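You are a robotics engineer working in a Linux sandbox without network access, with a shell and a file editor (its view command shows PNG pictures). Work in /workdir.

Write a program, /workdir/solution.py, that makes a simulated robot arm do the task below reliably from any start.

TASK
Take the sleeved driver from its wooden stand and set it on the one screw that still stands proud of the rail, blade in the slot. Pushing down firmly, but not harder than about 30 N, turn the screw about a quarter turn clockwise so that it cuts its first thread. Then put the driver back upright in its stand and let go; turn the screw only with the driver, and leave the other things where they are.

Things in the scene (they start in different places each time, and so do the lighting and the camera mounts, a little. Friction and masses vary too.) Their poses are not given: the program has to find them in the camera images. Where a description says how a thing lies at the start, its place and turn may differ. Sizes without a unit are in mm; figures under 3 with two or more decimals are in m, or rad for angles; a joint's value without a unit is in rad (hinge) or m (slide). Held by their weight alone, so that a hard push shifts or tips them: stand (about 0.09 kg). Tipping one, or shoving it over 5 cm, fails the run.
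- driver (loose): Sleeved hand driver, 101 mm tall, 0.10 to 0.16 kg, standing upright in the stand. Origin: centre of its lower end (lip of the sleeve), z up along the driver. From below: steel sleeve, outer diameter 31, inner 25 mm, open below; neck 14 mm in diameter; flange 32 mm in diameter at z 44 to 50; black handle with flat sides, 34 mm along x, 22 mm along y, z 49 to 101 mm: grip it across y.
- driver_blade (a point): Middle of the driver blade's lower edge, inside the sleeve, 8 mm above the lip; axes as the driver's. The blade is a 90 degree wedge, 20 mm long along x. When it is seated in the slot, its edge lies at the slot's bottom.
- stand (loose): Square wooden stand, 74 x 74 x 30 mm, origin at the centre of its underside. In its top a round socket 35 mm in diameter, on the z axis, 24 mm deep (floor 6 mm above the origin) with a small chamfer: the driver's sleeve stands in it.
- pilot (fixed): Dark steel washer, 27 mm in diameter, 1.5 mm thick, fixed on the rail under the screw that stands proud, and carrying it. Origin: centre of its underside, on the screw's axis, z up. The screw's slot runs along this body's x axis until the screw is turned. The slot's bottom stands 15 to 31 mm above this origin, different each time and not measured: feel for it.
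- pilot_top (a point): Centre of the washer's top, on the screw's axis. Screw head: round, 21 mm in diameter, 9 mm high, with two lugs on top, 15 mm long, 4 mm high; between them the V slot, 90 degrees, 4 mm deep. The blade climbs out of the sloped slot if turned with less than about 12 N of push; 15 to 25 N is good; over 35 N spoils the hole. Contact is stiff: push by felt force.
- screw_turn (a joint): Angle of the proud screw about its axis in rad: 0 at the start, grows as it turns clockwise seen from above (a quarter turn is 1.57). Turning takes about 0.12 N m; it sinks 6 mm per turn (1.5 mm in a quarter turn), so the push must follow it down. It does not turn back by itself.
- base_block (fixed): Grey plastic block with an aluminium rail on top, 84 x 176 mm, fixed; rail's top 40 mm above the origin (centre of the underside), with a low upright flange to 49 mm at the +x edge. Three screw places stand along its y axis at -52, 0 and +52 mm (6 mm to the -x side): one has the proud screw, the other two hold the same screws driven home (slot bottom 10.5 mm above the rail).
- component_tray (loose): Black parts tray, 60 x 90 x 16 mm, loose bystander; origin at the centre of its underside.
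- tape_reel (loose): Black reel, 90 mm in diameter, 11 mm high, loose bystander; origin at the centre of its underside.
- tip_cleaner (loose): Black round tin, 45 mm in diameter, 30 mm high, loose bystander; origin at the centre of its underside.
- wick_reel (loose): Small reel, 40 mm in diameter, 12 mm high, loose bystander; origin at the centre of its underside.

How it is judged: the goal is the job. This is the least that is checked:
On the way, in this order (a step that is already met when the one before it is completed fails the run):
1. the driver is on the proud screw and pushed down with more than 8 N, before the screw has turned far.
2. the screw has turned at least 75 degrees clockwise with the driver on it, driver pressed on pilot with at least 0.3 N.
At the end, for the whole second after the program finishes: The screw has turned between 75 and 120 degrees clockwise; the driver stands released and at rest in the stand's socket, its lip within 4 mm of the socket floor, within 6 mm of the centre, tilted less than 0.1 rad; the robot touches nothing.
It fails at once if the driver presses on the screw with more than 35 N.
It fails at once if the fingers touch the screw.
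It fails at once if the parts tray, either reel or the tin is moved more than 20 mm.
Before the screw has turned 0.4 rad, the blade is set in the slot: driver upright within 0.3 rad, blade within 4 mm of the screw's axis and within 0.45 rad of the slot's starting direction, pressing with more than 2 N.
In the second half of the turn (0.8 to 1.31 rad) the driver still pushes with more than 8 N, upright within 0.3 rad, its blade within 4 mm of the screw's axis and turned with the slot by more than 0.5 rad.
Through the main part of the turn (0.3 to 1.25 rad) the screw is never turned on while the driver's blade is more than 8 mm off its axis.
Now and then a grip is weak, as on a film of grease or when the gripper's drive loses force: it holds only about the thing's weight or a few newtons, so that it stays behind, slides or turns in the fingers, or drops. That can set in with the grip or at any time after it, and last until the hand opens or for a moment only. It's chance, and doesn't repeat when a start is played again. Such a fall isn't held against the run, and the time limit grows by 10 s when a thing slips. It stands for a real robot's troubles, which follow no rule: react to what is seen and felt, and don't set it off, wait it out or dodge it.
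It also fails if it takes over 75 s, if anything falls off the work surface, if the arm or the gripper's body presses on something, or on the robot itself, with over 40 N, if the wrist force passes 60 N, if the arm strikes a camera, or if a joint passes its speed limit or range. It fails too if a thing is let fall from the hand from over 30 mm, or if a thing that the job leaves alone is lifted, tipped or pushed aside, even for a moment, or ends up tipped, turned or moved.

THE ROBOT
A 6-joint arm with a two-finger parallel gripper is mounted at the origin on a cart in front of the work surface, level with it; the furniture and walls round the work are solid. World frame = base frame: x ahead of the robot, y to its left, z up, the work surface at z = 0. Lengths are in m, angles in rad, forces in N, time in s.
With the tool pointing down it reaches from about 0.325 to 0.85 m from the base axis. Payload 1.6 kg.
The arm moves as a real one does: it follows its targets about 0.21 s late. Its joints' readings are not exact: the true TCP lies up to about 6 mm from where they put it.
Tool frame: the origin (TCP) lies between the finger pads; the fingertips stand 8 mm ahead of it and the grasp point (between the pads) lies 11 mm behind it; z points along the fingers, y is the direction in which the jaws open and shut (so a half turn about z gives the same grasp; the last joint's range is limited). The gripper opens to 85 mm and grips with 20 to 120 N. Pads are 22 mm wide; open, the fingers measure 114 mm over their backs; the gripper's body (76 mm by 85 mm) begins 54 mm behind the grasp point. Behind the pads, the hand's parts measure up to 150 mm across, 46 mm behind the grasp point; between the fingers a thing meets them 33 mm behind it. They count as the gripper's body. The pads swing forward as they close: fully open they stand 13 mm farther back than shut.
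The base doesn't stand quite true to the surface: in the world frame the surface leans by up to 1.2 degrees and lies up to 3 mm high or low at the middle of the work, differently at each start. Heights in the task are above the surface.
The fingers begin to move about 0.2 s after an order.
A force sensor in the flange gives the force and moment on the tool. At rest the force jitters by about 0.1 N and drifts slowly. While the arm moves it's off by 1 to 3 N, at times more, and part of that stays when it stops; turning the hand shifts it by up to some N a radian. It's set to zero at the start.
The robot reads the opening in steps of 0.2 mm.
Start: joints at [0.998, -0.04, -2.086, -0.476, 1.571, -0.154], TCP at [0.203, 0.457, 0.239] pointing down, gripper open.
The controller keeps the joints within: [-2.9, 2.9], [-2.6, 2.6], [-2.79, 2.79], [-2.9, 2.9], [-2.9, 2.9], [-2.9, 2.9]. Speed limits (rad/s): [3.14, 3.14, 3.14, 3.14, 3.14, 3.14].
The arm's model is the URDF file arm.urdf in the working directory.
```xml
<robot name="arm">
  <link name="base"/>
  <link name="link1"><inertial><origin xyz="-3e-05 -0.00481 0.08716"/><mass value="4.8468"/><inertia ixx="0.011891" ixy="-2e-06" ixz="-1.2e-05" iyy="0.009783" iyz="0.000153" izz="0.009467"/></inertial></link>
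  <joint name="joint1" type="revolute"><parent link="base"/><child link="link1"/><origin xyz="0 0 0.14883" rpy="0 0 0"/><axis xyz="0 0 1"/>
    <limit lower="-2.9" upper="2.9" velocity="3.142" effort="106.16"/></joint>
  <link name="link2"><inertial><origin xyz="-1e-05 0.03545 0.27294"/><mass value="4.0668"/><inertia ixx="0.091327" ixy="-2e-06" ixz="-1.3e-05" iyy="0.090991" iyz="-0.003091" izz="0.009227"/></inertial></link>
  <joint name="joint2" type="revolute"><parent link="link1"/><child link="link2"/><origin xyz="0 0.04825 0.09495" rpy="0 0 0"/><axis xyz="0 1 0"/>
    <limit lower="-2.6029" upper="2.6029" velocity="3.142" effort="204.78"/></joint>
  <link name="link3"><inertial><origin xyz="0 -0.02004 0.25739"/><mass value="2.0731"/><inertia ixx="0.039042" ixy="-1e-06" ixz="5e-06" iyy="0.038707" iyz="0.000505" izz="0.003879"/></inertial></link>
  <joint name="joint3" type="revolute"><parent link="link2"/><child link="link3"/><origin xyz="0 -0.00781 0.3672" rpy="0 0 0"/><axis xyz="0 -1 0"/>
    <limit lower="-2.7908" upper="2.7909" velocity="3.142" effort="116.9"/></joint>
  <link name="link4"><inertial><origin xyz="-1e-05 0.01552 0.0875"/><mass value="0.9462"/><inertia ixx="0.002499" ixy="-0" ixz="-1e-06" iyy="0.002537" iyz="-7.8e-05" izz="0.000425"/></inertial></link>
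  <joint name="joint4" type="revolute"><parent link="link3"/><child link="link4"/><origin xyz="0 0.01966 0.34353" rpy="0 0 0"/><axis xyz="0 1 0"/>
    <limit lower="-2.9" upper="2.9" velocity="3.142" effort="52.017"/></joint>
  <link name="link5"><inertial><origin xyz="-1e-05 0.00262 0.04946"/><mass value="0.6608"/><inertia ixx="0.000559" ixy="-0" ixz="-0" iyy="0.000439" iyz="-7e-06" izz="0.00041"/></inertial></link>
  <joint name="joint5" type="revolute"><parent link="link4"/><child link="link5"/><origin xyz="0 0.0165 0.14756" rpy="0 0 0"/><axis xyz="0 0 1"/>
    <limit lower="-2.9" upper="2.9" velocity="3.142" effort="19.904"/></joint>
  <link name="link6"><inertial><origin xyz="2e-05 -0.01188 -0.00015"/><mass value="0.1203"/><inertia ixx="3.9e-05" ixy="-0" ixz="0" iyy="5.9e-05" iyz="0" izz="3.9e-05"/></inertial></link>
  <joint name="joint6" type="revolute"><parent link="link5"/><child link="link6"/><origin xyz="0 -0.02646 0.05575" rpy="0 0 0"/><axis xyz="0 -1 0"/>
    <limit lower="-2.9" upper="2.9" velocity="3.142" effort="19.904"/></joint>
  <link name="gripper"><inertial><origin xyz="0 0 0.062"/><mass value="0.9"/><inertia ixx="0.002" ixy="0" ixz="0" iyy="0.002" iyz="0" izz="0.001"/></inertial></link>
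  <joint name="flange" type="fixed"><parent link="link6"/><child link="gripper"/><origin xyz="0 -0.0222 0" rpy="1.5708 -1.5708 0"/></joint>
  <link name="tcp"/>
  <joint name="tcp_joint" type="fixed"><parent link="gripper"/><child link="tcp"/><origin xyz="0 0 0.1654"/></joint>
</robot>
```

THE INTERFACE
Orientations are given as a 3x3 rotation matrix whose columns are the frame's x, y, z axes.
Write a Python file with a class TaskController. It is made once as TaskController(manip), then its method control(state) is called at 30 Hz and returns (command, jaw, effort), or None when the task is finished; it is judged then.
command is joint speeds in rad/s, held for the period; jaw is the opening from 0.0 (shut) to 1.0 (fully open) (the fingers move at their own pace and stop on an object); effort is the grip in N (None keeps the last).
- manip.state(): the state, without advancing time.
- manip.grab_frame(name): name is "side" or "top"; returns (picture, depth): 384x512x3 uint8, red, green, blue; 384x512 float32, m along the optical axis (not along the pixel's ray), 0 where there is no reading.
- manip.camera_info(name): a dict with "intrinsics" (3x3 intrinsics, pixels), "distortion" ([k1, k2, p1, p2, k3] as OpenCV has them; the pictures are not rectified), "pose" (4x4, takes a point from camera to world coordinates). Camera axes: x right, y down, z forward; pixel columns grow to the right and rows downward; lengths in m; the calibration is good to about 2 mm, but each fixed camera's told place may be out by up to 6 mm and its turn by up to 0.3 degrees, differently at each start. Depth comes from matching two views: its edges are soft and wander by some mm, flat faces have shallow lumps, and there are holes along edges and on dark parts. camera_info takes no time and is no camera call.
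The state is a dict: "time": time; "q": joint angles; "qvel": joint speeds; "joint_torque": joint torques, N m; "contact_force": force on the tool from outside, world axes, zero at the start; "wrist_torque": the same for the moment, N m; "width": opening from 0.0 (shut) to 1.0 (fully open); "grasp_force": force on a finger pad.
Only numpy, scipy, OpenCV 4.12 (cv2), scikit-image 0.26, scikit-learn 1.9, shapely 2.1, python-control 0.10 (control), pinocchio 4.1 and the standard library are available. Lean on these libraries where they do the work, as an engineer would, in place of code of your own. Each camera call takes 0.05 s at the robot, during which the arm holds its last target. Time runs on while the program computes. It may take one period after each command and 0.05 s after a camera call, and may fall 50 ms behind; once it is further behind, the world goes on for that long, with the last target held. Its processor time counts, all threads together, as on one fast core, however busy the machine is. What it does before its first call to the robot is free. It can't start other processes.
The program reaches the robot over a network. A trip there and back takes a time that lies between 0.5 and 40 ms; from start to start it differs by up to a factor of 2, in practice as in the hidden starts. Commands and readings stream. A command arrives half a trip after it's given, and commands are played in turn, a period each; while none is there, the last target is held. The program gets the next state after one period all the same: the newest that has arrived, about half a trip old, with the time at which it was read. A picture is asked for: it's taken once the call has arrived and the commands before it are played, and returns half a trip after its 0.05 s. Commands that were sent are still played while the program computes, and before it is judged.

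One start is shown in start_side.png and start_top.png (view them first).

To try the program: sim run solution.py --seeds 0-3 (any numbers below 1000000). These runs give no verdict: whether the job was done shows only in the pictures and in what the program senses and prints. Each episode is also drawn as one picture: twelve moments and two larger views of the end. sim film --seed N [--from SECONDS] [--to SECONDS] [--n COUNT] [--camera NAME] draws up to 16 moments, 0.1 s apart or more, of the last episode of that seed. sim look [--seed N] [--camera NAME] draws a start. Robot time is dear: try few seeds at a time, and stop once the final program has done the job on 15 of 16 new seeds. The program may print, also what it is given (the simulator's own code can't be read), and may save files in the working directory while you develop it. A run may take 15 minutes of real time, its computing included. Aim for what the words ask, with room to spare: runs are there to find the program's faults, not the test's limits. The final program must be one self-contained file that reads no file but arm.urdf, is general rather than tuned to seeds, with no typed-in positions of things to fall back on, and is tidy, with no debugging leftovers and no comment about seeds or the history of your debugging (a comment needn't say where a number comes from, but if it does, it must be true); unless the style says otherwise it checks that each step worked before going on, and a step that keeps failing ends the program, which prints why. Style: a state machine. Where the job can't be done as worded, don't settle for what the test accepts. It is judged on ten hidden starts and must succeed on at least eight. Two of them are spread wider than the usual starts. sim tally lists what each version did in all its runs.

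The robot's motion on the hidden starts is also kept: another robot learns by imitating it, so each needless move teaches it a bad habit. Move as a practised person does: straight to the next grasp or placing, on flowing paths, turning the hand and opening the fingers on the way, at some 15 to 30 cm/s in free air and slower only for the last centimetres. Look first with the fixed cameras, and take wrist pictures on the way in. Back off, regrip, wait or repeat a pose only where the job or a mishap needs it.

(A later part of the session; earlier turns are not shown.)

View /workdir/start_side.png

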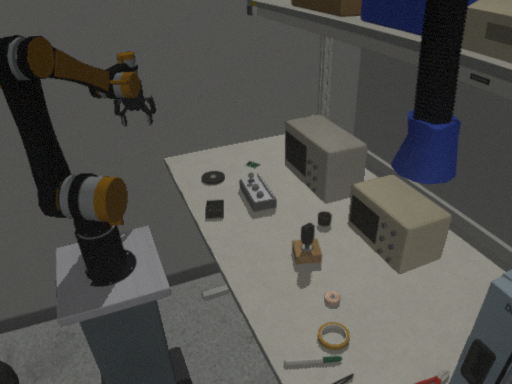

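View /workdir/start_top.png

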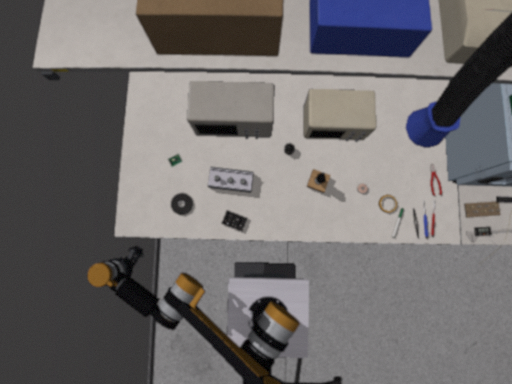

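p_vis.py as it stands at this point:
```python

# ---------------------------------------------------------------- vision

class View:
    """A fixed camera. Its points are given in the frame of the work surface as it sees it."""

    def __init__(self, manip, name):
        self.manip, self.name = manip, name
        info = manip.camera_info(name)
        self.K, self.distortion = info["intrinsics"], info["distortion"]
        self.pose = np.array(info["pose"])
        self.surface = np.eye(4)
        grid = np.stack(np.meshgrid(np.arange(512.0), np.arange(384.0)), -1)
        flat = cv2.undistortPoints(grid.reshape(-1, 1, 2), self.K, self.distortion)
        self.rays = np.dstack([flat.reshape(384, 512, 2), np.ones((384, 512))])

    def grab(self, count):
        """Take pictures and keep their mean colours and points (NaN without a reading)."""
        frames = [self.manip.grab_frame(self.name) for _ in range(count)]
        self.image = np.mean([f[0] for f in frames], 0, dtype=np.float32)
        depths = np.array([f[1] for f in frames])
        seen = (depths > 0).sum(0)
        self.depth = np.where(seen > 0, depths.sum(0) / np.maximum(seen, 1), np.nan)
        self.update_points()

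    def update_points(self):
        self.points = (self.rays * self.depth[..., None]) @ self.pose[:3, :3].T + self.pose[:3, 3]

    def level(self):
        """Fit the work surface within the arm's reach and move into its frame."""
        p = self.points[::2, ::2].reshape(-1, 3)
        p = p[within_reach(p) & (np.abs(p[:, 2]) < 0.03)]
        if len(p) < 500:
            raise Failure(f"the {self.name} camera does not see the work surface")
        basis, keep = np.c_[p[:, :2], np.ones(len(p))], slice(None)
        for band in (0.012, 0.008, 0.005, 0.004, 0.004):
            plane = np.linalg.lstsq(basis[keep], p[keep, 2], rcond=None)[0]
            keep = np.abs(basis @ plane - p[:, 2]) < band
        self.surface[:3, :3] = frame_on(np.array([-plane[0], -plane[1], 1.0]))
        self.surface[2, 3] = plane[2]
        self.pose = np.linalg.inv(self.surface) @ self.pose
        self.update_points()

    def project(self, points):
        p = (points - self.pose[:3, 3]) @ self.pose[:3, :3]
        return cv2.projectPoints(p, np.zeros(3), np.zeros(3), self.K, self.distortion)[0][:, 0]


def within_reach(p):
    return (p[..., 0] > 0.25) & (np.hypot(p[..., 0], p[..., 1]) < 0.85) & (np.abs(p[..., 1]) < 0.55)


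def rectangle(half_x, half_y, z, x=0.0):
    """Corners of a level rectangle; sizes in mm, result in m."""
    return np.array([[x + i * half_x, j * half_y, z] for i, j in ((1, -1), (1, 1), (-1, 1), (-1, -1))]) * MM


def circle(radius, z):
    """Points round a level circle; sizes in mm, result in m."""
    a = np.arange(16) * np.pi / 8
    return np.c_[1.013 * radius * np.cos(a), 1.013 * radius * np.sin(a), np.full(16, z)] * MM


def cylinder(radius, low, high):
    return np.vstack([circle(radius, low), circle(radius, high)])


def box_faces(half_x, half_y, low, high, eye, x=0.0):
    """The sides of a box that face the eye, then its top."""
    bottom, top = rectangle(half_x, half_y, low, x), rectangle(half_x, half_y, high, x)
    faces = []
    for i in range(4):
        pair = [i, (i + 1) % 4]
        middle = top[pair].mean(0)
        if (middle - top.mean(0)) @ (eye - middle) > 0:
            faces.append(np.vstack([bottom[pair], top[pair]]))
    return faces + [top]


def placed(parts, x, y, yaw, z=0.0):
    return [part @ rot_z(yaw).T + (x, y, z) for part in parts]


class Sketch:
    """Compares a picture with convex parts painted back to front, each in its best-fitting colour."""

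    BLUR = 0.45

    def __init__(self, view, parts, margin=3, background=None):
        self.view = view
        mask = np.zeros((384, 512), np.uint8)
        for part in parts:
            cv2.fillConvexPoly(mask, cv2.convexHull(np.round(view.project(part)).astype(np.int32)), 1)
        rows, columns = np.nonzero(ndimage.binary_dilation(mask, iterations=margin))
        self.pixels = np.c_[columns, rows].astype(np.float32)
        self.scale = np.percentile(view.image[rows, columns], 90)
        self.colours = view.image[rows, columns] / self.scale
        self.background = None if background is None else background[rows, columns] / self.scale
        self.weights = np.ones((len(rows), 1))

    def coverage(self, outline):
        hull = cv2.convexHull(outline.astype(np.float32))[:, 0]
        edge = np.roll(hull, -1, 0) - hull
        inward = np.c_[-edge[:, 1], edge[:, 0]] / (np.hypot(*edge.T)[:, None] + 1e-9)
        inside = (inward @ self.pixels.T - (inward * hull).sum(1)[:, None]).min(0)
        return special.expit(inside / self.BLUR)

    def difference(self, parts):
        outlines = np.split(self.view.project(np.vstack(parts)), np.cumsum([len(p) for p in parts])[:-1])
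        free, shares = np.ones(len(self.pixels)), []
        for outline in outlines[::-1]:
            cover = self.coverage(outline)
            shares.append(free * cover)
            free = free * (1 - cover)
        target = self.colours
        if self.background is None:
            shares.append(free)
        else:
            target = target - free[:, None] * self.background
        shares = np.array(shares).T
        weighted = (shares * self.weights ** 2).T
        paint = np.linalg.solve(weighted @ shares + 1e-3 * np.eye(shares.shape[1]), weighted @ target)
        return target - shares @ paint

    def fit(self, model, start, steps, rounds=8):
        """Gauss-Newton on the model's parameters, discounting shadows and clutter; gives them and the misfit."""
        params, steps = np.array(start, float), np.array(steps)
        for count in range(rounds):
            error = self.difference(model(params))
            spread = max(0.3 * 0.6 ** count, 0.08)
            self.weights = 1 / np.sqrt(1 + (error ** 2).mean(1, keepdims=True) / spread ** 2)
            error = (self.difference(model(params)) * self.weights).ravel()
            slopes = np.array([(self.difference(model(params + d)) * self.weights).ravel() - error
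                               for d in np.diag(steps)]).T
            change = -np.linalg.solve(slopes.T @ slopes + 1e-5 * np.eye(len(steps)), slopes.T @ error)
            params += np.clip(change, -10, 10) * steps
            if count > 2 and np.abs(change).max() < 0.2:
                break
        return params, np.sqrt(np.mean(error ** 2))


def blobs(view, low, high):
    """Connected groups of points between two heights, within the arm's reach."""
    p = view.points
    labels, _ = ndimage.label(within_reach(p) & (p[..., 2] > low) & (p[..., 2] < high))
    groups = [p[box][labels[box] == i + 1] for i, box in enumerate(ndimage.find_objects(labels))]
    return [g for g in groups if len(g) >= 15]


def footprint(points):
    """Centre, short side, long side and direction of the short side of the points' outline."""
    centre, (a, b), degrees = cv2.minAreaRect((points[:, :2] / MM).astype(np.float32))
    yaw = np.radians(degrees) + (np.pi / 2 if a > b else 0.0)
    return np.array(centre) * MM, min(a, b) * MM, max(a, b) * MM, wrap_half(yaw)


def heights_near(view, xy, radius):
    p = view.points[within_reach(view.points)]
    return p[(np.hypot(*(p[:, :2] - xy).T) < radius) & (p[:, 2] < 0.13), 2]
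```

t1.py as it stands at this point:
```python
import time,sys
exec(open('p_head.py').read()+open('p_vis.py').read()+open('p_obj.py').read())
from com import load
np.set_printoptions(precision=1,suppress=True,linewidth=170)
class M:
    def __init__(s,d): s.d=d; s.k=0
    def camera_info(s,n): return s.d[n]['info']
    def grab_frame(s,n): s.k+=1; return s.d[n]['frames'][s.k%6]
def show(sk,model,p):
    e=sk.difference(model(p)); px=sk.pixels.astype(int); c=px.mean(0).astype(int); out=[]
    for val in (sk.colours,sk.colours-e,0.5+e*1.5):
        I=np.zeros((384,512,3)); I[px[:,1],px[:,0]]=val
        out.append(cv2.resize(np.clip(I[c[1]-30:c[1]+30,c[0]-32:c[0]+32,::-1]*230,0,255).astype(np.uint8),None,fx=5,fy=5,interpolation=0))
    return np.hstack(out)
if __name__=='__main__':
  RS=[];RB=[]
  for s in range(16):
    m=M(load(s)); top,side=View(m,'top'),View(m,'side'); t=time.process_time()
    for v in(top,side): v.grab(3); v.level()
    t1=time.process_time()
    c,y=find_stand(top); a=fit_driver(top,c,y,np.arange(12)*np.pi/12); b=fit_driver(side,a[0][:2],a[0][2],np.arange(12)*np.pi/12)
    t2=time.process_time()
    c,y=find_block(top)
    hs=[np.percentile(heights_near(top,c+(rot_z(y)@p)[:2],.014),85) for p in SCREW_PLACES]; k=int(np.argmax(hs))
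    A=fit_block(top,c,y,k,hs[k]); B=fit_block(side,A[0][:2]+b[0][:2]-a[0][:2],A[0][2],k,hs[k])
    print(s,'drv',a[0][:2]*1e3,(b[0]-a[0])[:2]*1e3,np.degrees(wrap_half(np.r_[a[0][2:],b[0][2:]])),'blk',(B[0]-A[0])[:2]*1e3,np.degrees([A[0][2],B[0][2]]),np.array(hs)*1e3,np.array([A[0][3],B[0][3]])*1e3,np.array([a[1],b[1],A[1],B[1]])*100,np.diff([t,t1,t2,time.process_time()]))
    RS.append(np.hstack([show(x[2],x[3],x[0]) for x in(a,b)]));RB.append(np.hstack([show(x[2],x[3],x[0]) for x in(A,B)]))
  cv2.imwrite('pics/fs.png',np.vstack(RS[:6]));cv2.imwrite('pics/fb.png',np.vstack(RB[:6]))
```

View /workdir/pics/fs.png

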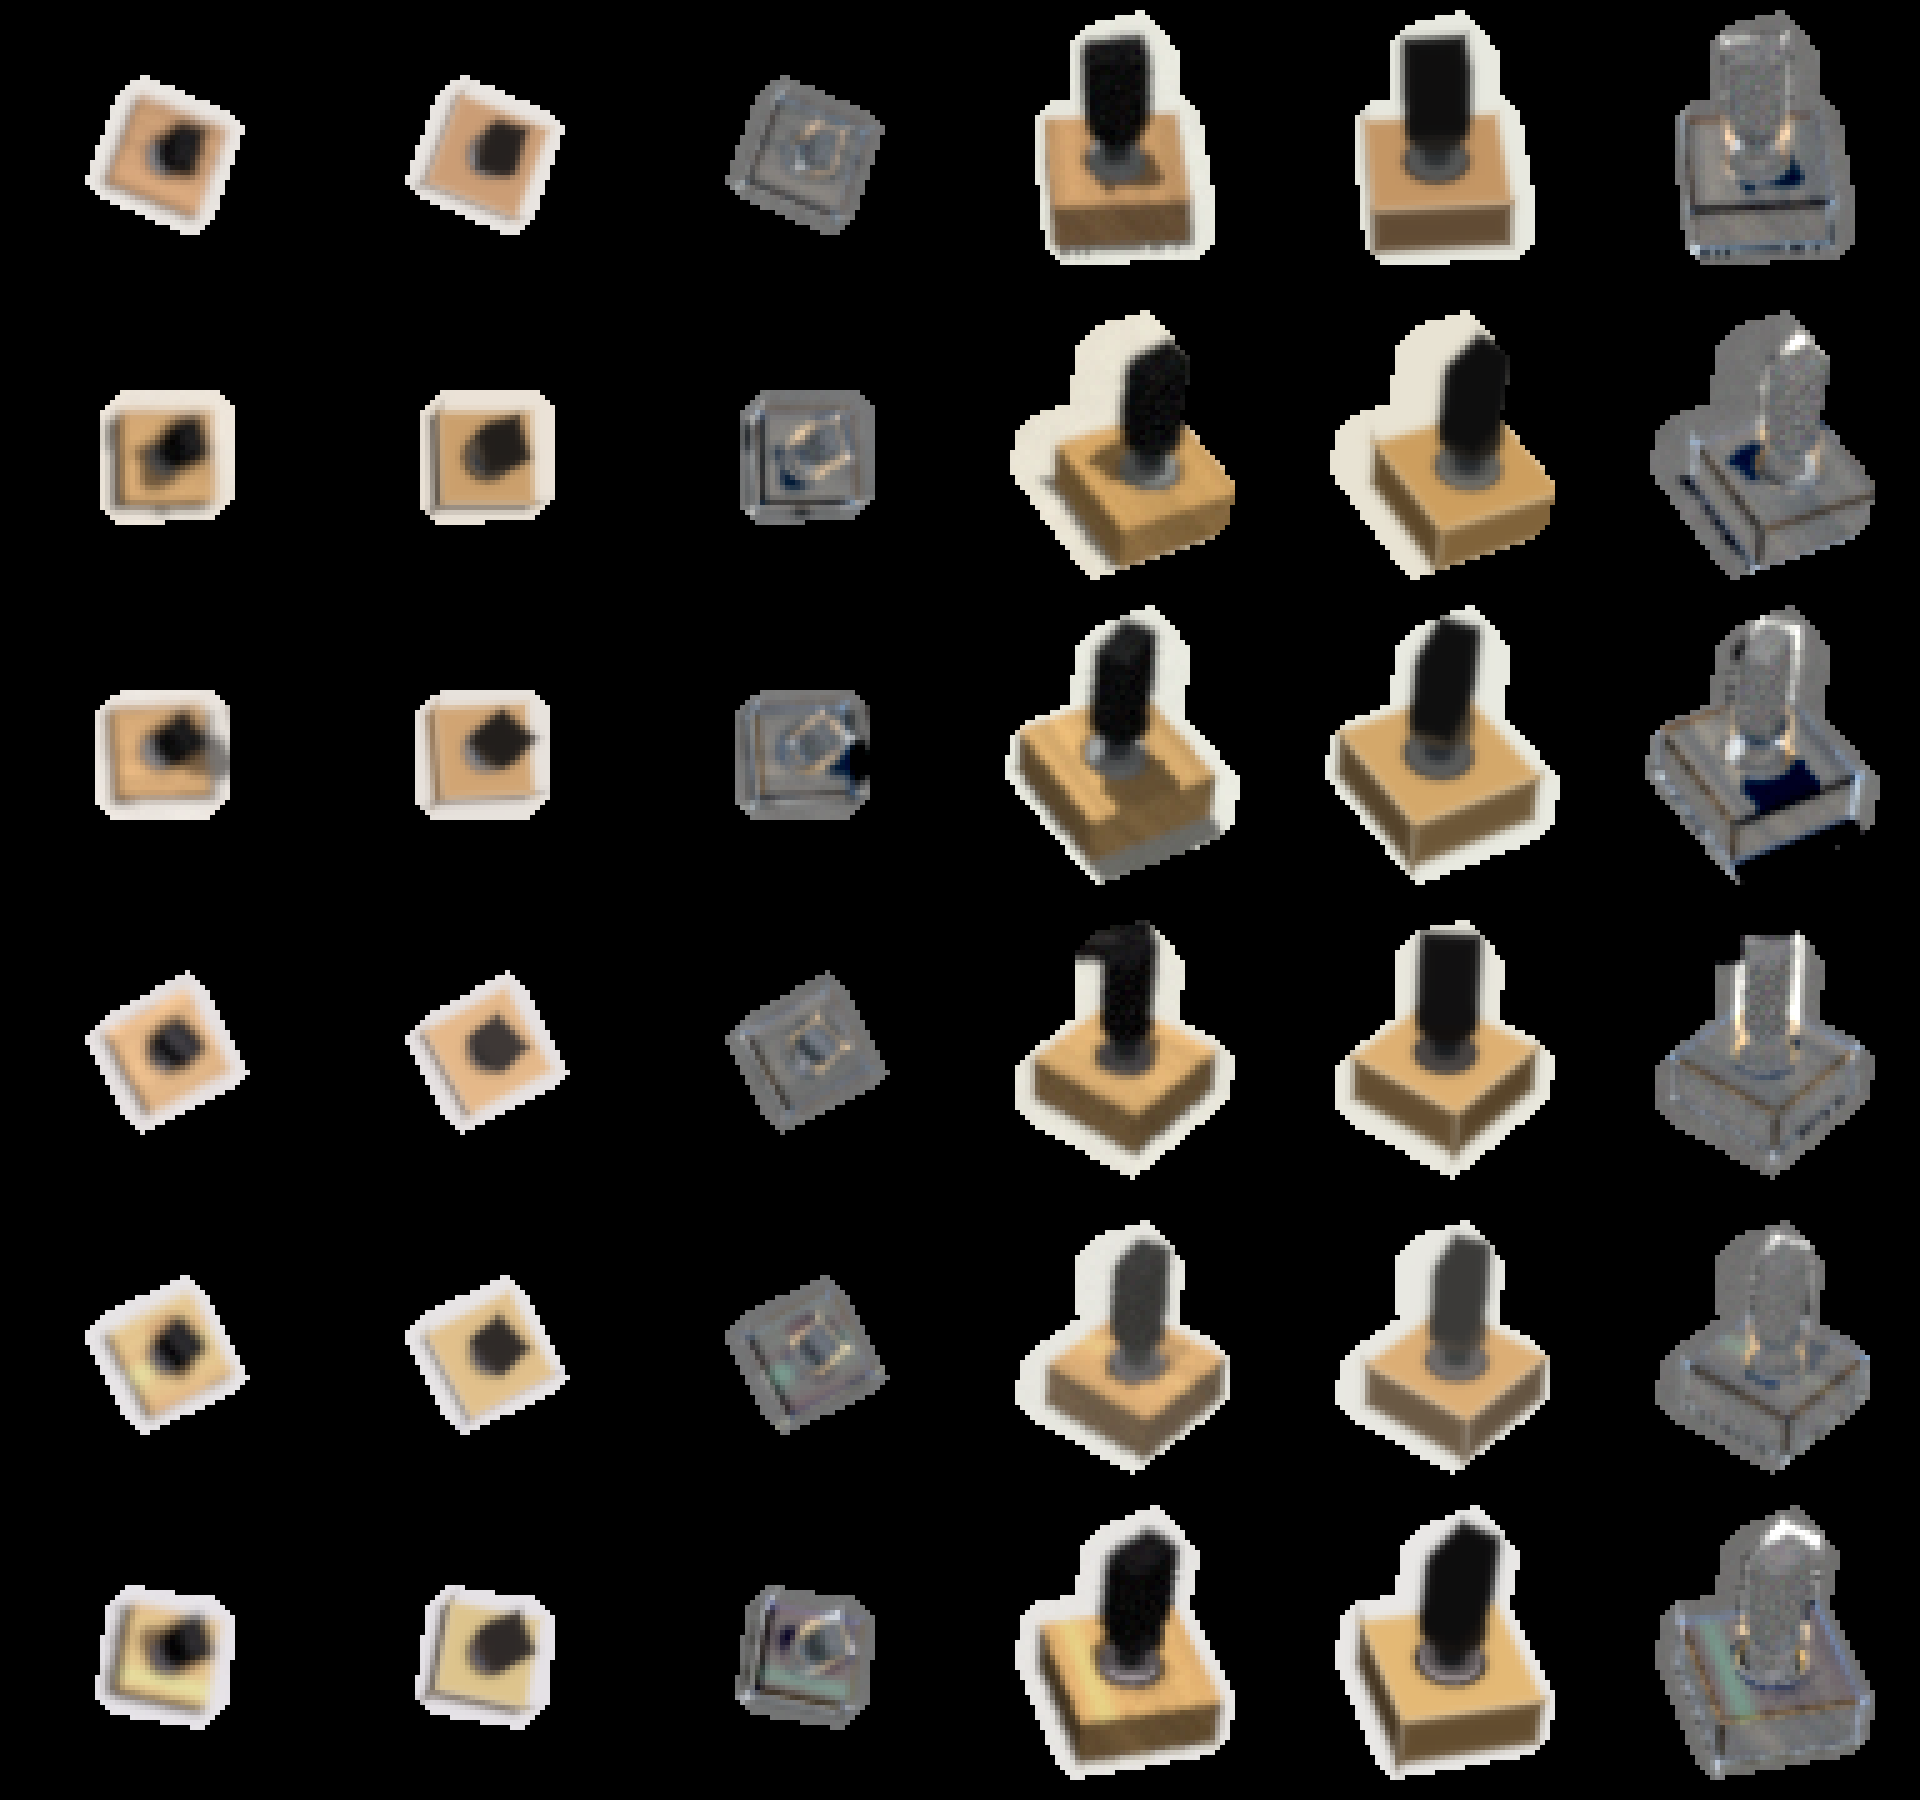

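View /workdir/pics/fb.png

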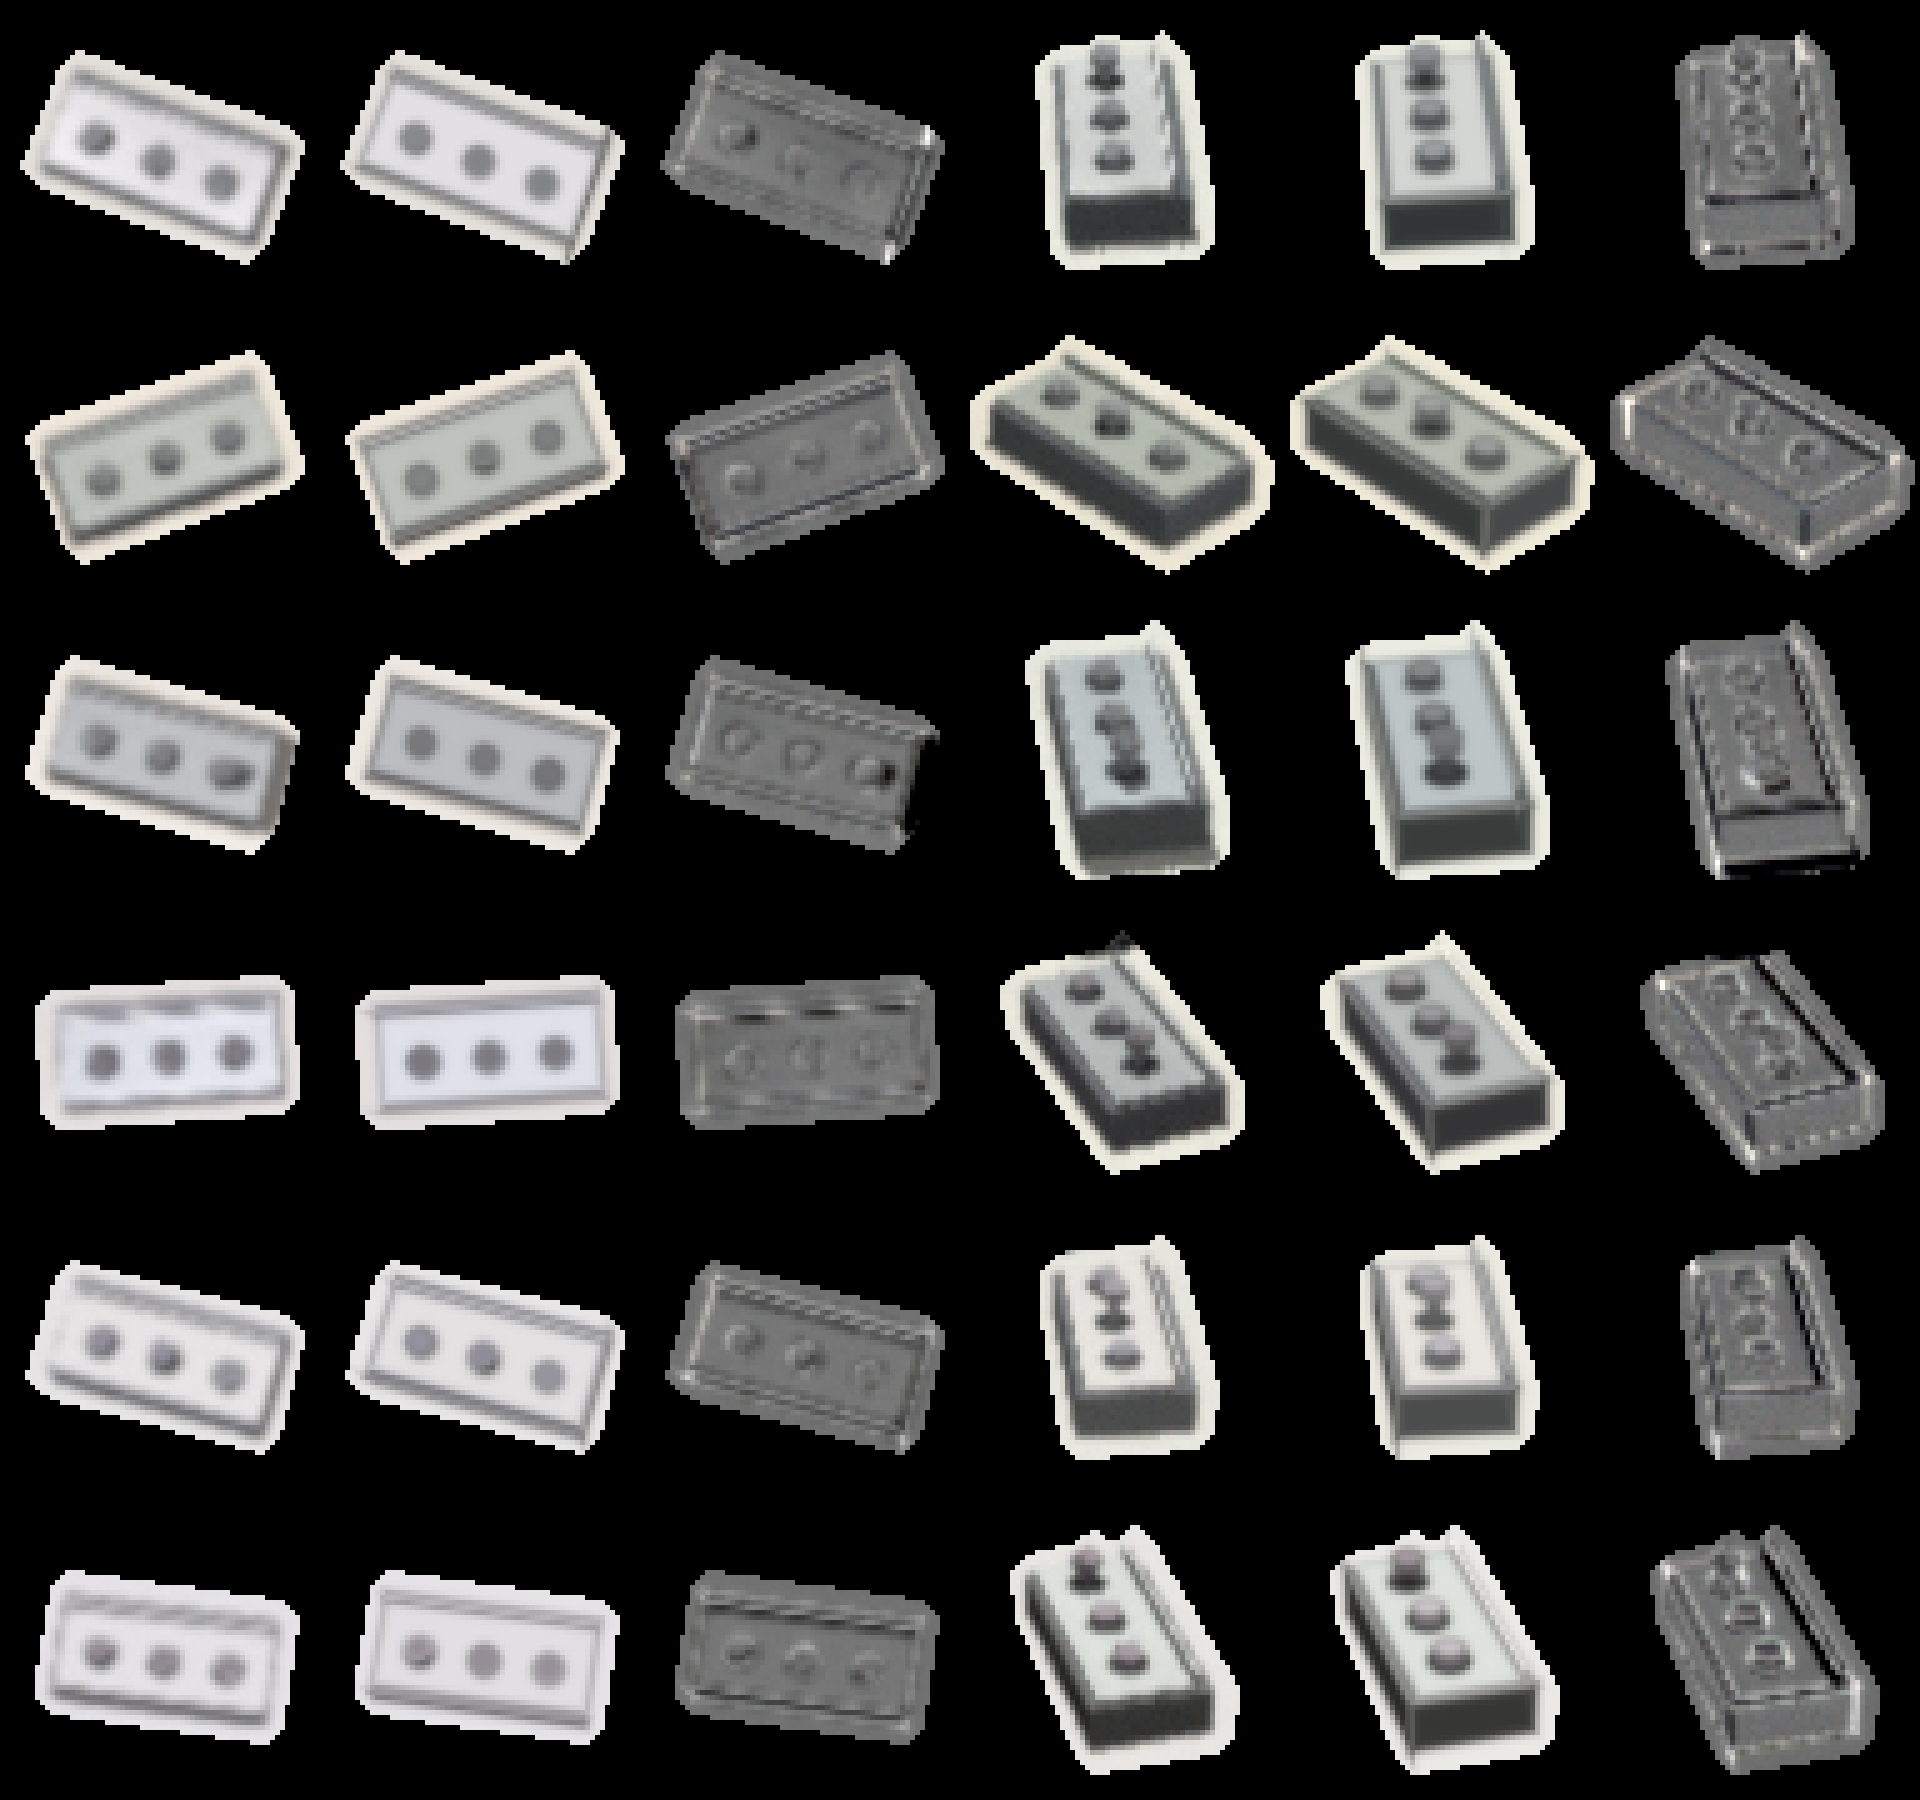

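```bash
cd /workdir; python3 - <<'E'
s=open('p_vis.py').read()
a=s.index('def box_faces'); b=s.index('def placed')
s=s[:a]+'''def box_layers(half_x, half_y, low, high, eye, x=0.0):
    """A box as layers to paint: one for each side that faces the eye, then the top."""
    bottom, top = rectangle(half_x, half_y, low, x), rectangle(half_x, half_y, high, x)
    layers = [top]
    for i in range(4):
        pair = [i, (i + 1) % 4]
        middle = top[pair].mean(0)
        if (middle - top.mean(0)) @ (eye - middle) > 0:
            layers.insert(0, np.vstack([bottom[pair], layers[0]]))
    return layers


def octagon(half_x, half_y, cut, z):
    """A level rectangle with its corners cut off."""
    return np.vstack([rectangle(half_x, half_y - cut, z), rectangle(half_x - cut, half_y, z)])


'''+s[b:]
s=s.replace("weighted @ shares + 1e-3 * np.eye(shares.shape[1]), weighted @ target)","weighted @ shares + 0.05 * np.eye(shares.shape[1]), weighted @ target + 0.02)")
open('p_vis.py','w').write(s)
E
sed -i 's/box_faces/box_layers/g' p_obj.py
cat > g1.py <<'E'
from t1 import *
np.set_printoptions(precision=2,suppress=True,linewidth=170)
names='blurT blurS hx0 hy0 hx1 hy1 z1 hx2 hy2 z2 hx3 hy3 z3 cut sleeve flange neck'.split()
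g0=np.array([.5,.4,13,9,17,11,66,17,11,90,15,9.5,101,3,26,15,7.])
def drv(g): return [cylinder(15.5,24,g[14]),circle(15.5,g[14]),cylinder(g[16],g[14],44),cylinder(g[15],44,50),np.vstack([octagon(g[2],g[3],g[13],50),octagon(g[4],g[5],g[13],g[6]),octagon(g[7],g[8],g[13],g[9]),octagon(g[10],g[11],g[13],g[12])]),octagon(g[10],g[11],g[13],g[12])]
items=[]
for s in range(16):
    m=M(load(s)); top,side=View(m,'top'),View(m,'side')
    for v in(top,side): v.grab(6); v.level()
    c,y=find_stand(top); a=fit_driver(top,c,y,np.arange(12)*np.pi/12); b=fit_driver(side,a[0][:2],a[0][2],[a[0][3]]);b=fit_driver(side,b[0][:2],a[0][2],[a[0][3]])
    for v,r in((top,a),(side,b)): items.append([v,r[0],r[2],box_layers(37,37,0,30,eye_in(v,*r[0][:3]))+[circle(17.5,30)]])
def mod(it,g): 
    it[2].BLUR=g[0] if it[0].name=='top' else g[1]
    D=drv(g); return lambda p: placed(it[3],*p[:3])+placed(D,p[0],p[1],p[3],.006)
g=g0.copy()
for rep in range(4):
    r=optimize.least_squares(lambda g:np.concatenate([(it[2].difference(mod(it,g)(it[1]))*it[2].weights).ravel() for it in items]+[(g-g0)*.05]),g,diff_step=.01,max_nfev=4,x_scale=np.r_[.05,.05,np.ones(15)]); g=r.x
    print(dict(zip(names,g.round(2).tolist())),r.cost)
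    for it in items: it[1],_=it[2].fit(mod(it,g),it[1],[.3e-3,.3e-3,.01,.03])
for a,b in zip(items[::2],items[1::2]): print(np.degrees(wrap_half(np.r_[a[1][2:],b[1][2:]])),(b[1]-a[1])[:2]*1e3)
cv2.imwrite('pics/fs.png',np.vstack([np.hstack([show(it[2],mod(it,g),it[1]) for it in items[2*k:2*k+2]]) for k in (1,3,9,12,14,15)]))
E
cat > g2.py <<'E'
from t1 import *
np.set_printoptions(precision=2,suppress=True,linewidth=170)
names='blurT blurS bx by bz rx ry rc fx ft shank lugr lugh wash'.split()
g0=np.array([.5,.4,42,88,37,36,86,0.5,34.5,1.5,4,8,2,13.5])
items=[]
for s in range(16):
    m=M(load(s)); top,side=View(m,'top'),View(m,'side')
    for v in(top,side): v.grab(6); v.level()
    c,y=find_block(top)
    hs=[np.percentile(heights_near(top,c+(rot_z(y)@p)[:2],.014),85) for p in SCREW_PLACES]; k=int(np.argmax(hs))
    A=fit_block(top,c,y,k,hs[k]); B=fit_block(side,A[0][:2],A[0][2],k,hs[k]);B=fit_block(side,B[0][:2],A[0][2],k,hs[k])
    A[0][3]=B[0][3]
    for v,r in((top,A),(side,B)): items.append([v,r[0],r[2],eye_in(v,*r[0][:3]),k])
def mod(it,g): 
    it[2].BLUR=g[0] if it[0].name=='top' else g[1]; eye=it[3]; proud=it[4]
    body = box_layers(g[2], g[3], 0, g[4], eye) + box_layers(g[5], g[6], g[4],40,eye,g[7])[-1:] + [np.vstack([rectangle(g[9],g[6],z,g[8]) for z in(40,49)]),rectangle(g[9],g[6],49,g[8])]
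    order = np.argsort(-np.linalg.norm(SCREW_PLACES - eye, axis=1))
    def model(p):
        parts = list(body)
        for i in order:
            top = p[3] / MM if i == proud else 50.5
            screw = [cylinder(g[13], 40, 41.5), cylinder(g[10], 41.5, top - 9), cylinder(10.5, top - 9, top), np.vstack([circle(10.5, top),circle(g[11],top+g[12])])]
            parts += [part + SCREW_PLACES[i] for part in screw if i == proud or part is not screw[1]]
        return placed(parts, *p[:3])
    return model
g=g0.copy()
for rep in range(4):
    r=optimize.least_squares(lambda g:np.concatenate([(it[2].difference(mod(it,g)(it[1]))*it[2].weights).ravel() for it in items]+[(g-g0)*.05]),g,diff_step=.01,max_nfev=4,x_scale=np.r_[.05,.05,np.ones(12)]); g=r.x
    print(dict(zip(names,g.round(2).tolist())),r.cost)
    for it in items: it[1],_=it[2].fit(mod(it,g),it[1],[.3e-3,.3e-3,.004,.3e-3])
for a,b in zip(items[::2],items[1::2]): print(np.degrees(wrap_half(np.r_[a[1][2],b[1][2]])),(b[1]-a[1])[:2]*1e3,a[1][3]*1e3,b[1][3]*1e3)
cv2.imwrite('pics/fb.png',np.vstack([np.hstack([show(it[2],mod(it,g),it[1]) for it in items[2*k:2*k+2]]) for k in (1,3,9,12,14,15)]))
E
export OMP_NUM_THREADS=1; python3 g1.py > g1.log & python3 g2.py > g2.log; wait; cat g1.log g2.log
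```

View /workdir/pics/fs.png

```text
{'blurT': 0.48, 'blurS': 0.41, 'hx0': 13.18, 'hy0': 10.7, 'hx1': 17.01, 'hy1': 11.02, 'z1': 63.34, 'hx2': 16.6, 'hy2': 10.95, 'z2': 94.95, 'hx3': 13.87, 'hy3': 8.61, 'z3': 100.89, 'cut': 0.25, 'sleeve': 26.4, 'flange': 14.77, 'neck': 6.6} 68.6156149651504
{'blurT': 0.51, 'blurS': 0.39, 'hx0': 12.97, 'hy0': 10.78, 'hx1': 16.9, 'hy1': 10.96, 'z1': 63.1, 'hx2': 16.46, 'hy2': 10.9, 'z2': 95.41, 'hx3': 13.25, 'hy3': 8.29, 'z3': 101.06, 'cut': 0.31, 'sleeve': 26.46, 'flange': 14.45, 'neck': 6.57} 65.84640129957569
{'blurT': 0.53, 'blurS': 0.38, 'hx0': 12.85, 'hy0': 10.77, 'hx1': 16.77, 'hy1': 10.9, 'z1': 62.87, 'hx2': 16.33, 'hy2': 10.82, 'z2': 95.83, 'hx3': 12.87, 'hy3': 8.04, 'z3': 101.15, 'cut': 0.33, 'sleeve': 26.46, 'flange': 14.35, 'neck': 6.58} 65.62312212812077
{'blurT': 0.55, 'blurS': 0.37, 'hx0': 13.0, 'hy0': 10.68, 'hx1': 16.64, 'hy1': 10.9, 'z1': 62.8, 'hx2': 16.22, 'hy2': 10.76, 'z2': 96.3, 'hx3': 12.5, 'hy3': 7.71, 'z3': 101.3, 'cut': 0.44, 'sleeve': 26.45, 'flange': 14.32, 'neck': 6.58} 65.23113991787682
[-22.62 -15.06 -21.95 -16.77] [-4.   -2.75]
[-0.98 10.37 -0.55 21.47] [ 10.26 -14.72]
[ 0.33 44.64  0.14 40.23] [-0.55  1.88]
[27.53 40.84 27.24 49.22] [4.6 4.5]
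[25.6  41.18 25.72 41.31] [ 6.79 -4.56]
[75.33 25.91 76.56 24.89] [ 1.98 -4.96]
[ 68.14 -17.48  67.75 -14.14] [5.96 4.31]
[ 6.4  25.36  5.93 22.14] [-0.58  0.45]
[ 68.64 -31.99  69.11 -22.45] [ 3.91 -9.6 ]
[ 16.21 -10.43  16.59 -32.77] [-7.53  4.31]
[-11.26 -13.87 -11.56 -13.29] [-0.09 -0.39]
[-85.14  32.13 -85.48  18.13] [ 8.71 -2.38]
[-64.87  49.7  -63.68  57.27] [-2.75 -0.02]
[-62.18  19.37 -61.63  28.23] [-4.08 -3.17]
[-87.03   4.16 -86.85  16.47] [ 1.1  -9.33]
[-2.56 -2.88 -2.36 16.87] [ 0.79 -6.59]
{'blurT': 0.53, 'blurS': 0.45, 'bx': 41.33, 'by': 86.9, 'bz': 34.18, 'rx': 37.21, 'ry': 86.22, 'rc': 1.29, 'fx': 33.81, 'ft': 3.83, 'shank': 5.12, 'lugr': 8.13, 'lugh': 2.75, 'wash': 12.43} 71.45841116425866
{'blurT': 0.59, 'blurS': 0.42, 'bx': 40.92, 'by': 86.34, 'bz': 32.41, 'rx': 37.26, 'ry': 86.35, 'rc': 1.24, 'fx': 33.15, 'ft': 4.04, 'shank': 4.53, 'lugr': 8.42, 'lugh': 2.32, 'wash': 12.28} 61.55188748603039
{'blurT': 0.61, 'blurS': 0.4, 'bx': 40.64, 'by': 86.02, 'bz': 31.62, 'rx': 36.81, 'ry': 86.36, 'rc': 0.76, 'fx': 32.43, 'ft': 3.88, 'shank': 4.21, 'lugr': 7.77, 'lugh': 2.63, 'wash': 12.29} 58.2910658866378
{'blurT': 0.62, 'blurS': 0.39, 'bx': 40.44, 'by': 85.83, 'bz': 31.26, 'rx': 36.49, 'ry': 86.31, 'rc': 0.44, 'fx': 31.75, 'ft': 3.46, 'shank': 4.07, 'lugr': 7.92, 'lugh': 2.43, 'wash': 12.3} 56.40761361133768
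[-19.63 -19.34] [-6.11  1.19] 39.3491333704336 63.373278804018426
[17.99 17.71] [ 11.61 -10.38] 51.23318385807116 59.1784427909358
[-16.38 -16.24] [-2.05  2.13] 51.210535578997536 66.70727818593701
[3.3  3.28] [5.48 7.14] 47.17839680426907 64.33039378348676
[-17.2  -16.66] [4.3  0.17] 51.040969883298615 71.14852475259244
[-8.83 -8.51] [-0.04  0.09] 43.93878392476216 61.72196399031466
[-4.95 -5.13] [7.27 7.42] 56.65098161773122 58.05385017637282
[-10.93 -10.91] [-2.81  5.4 ] 46.962875209547825 65.52152619742452
[11.5  11.48] [ 3.59 -6.25] 46.898929340161956 64.98888345822388
[11.1 11.3] [-9.7   4.04] 51.93576277948437 65.28852506875607
[-14.23 -13.89] [-2.11  3.66] 46.960335106449435 56.07515833411671
[-19.19 -19.27] [ 7.56 -3.66] 54.233391031608875 70.94339171307763
[-13.14 -12.61] [-6.32  2.11] 51.55315150962847 70.64856915693913
[-9.85 -9.53] [-3.8   0.62] 51.243459255633034 68.17612773636756
[14.65 14.51] [ 1.78 -5.44] 75.20129426474777 70.10502208811401
[-18.33 -18.28] [ 0.71 -4.  ] 44.87520522833403 63.487384641000425
```

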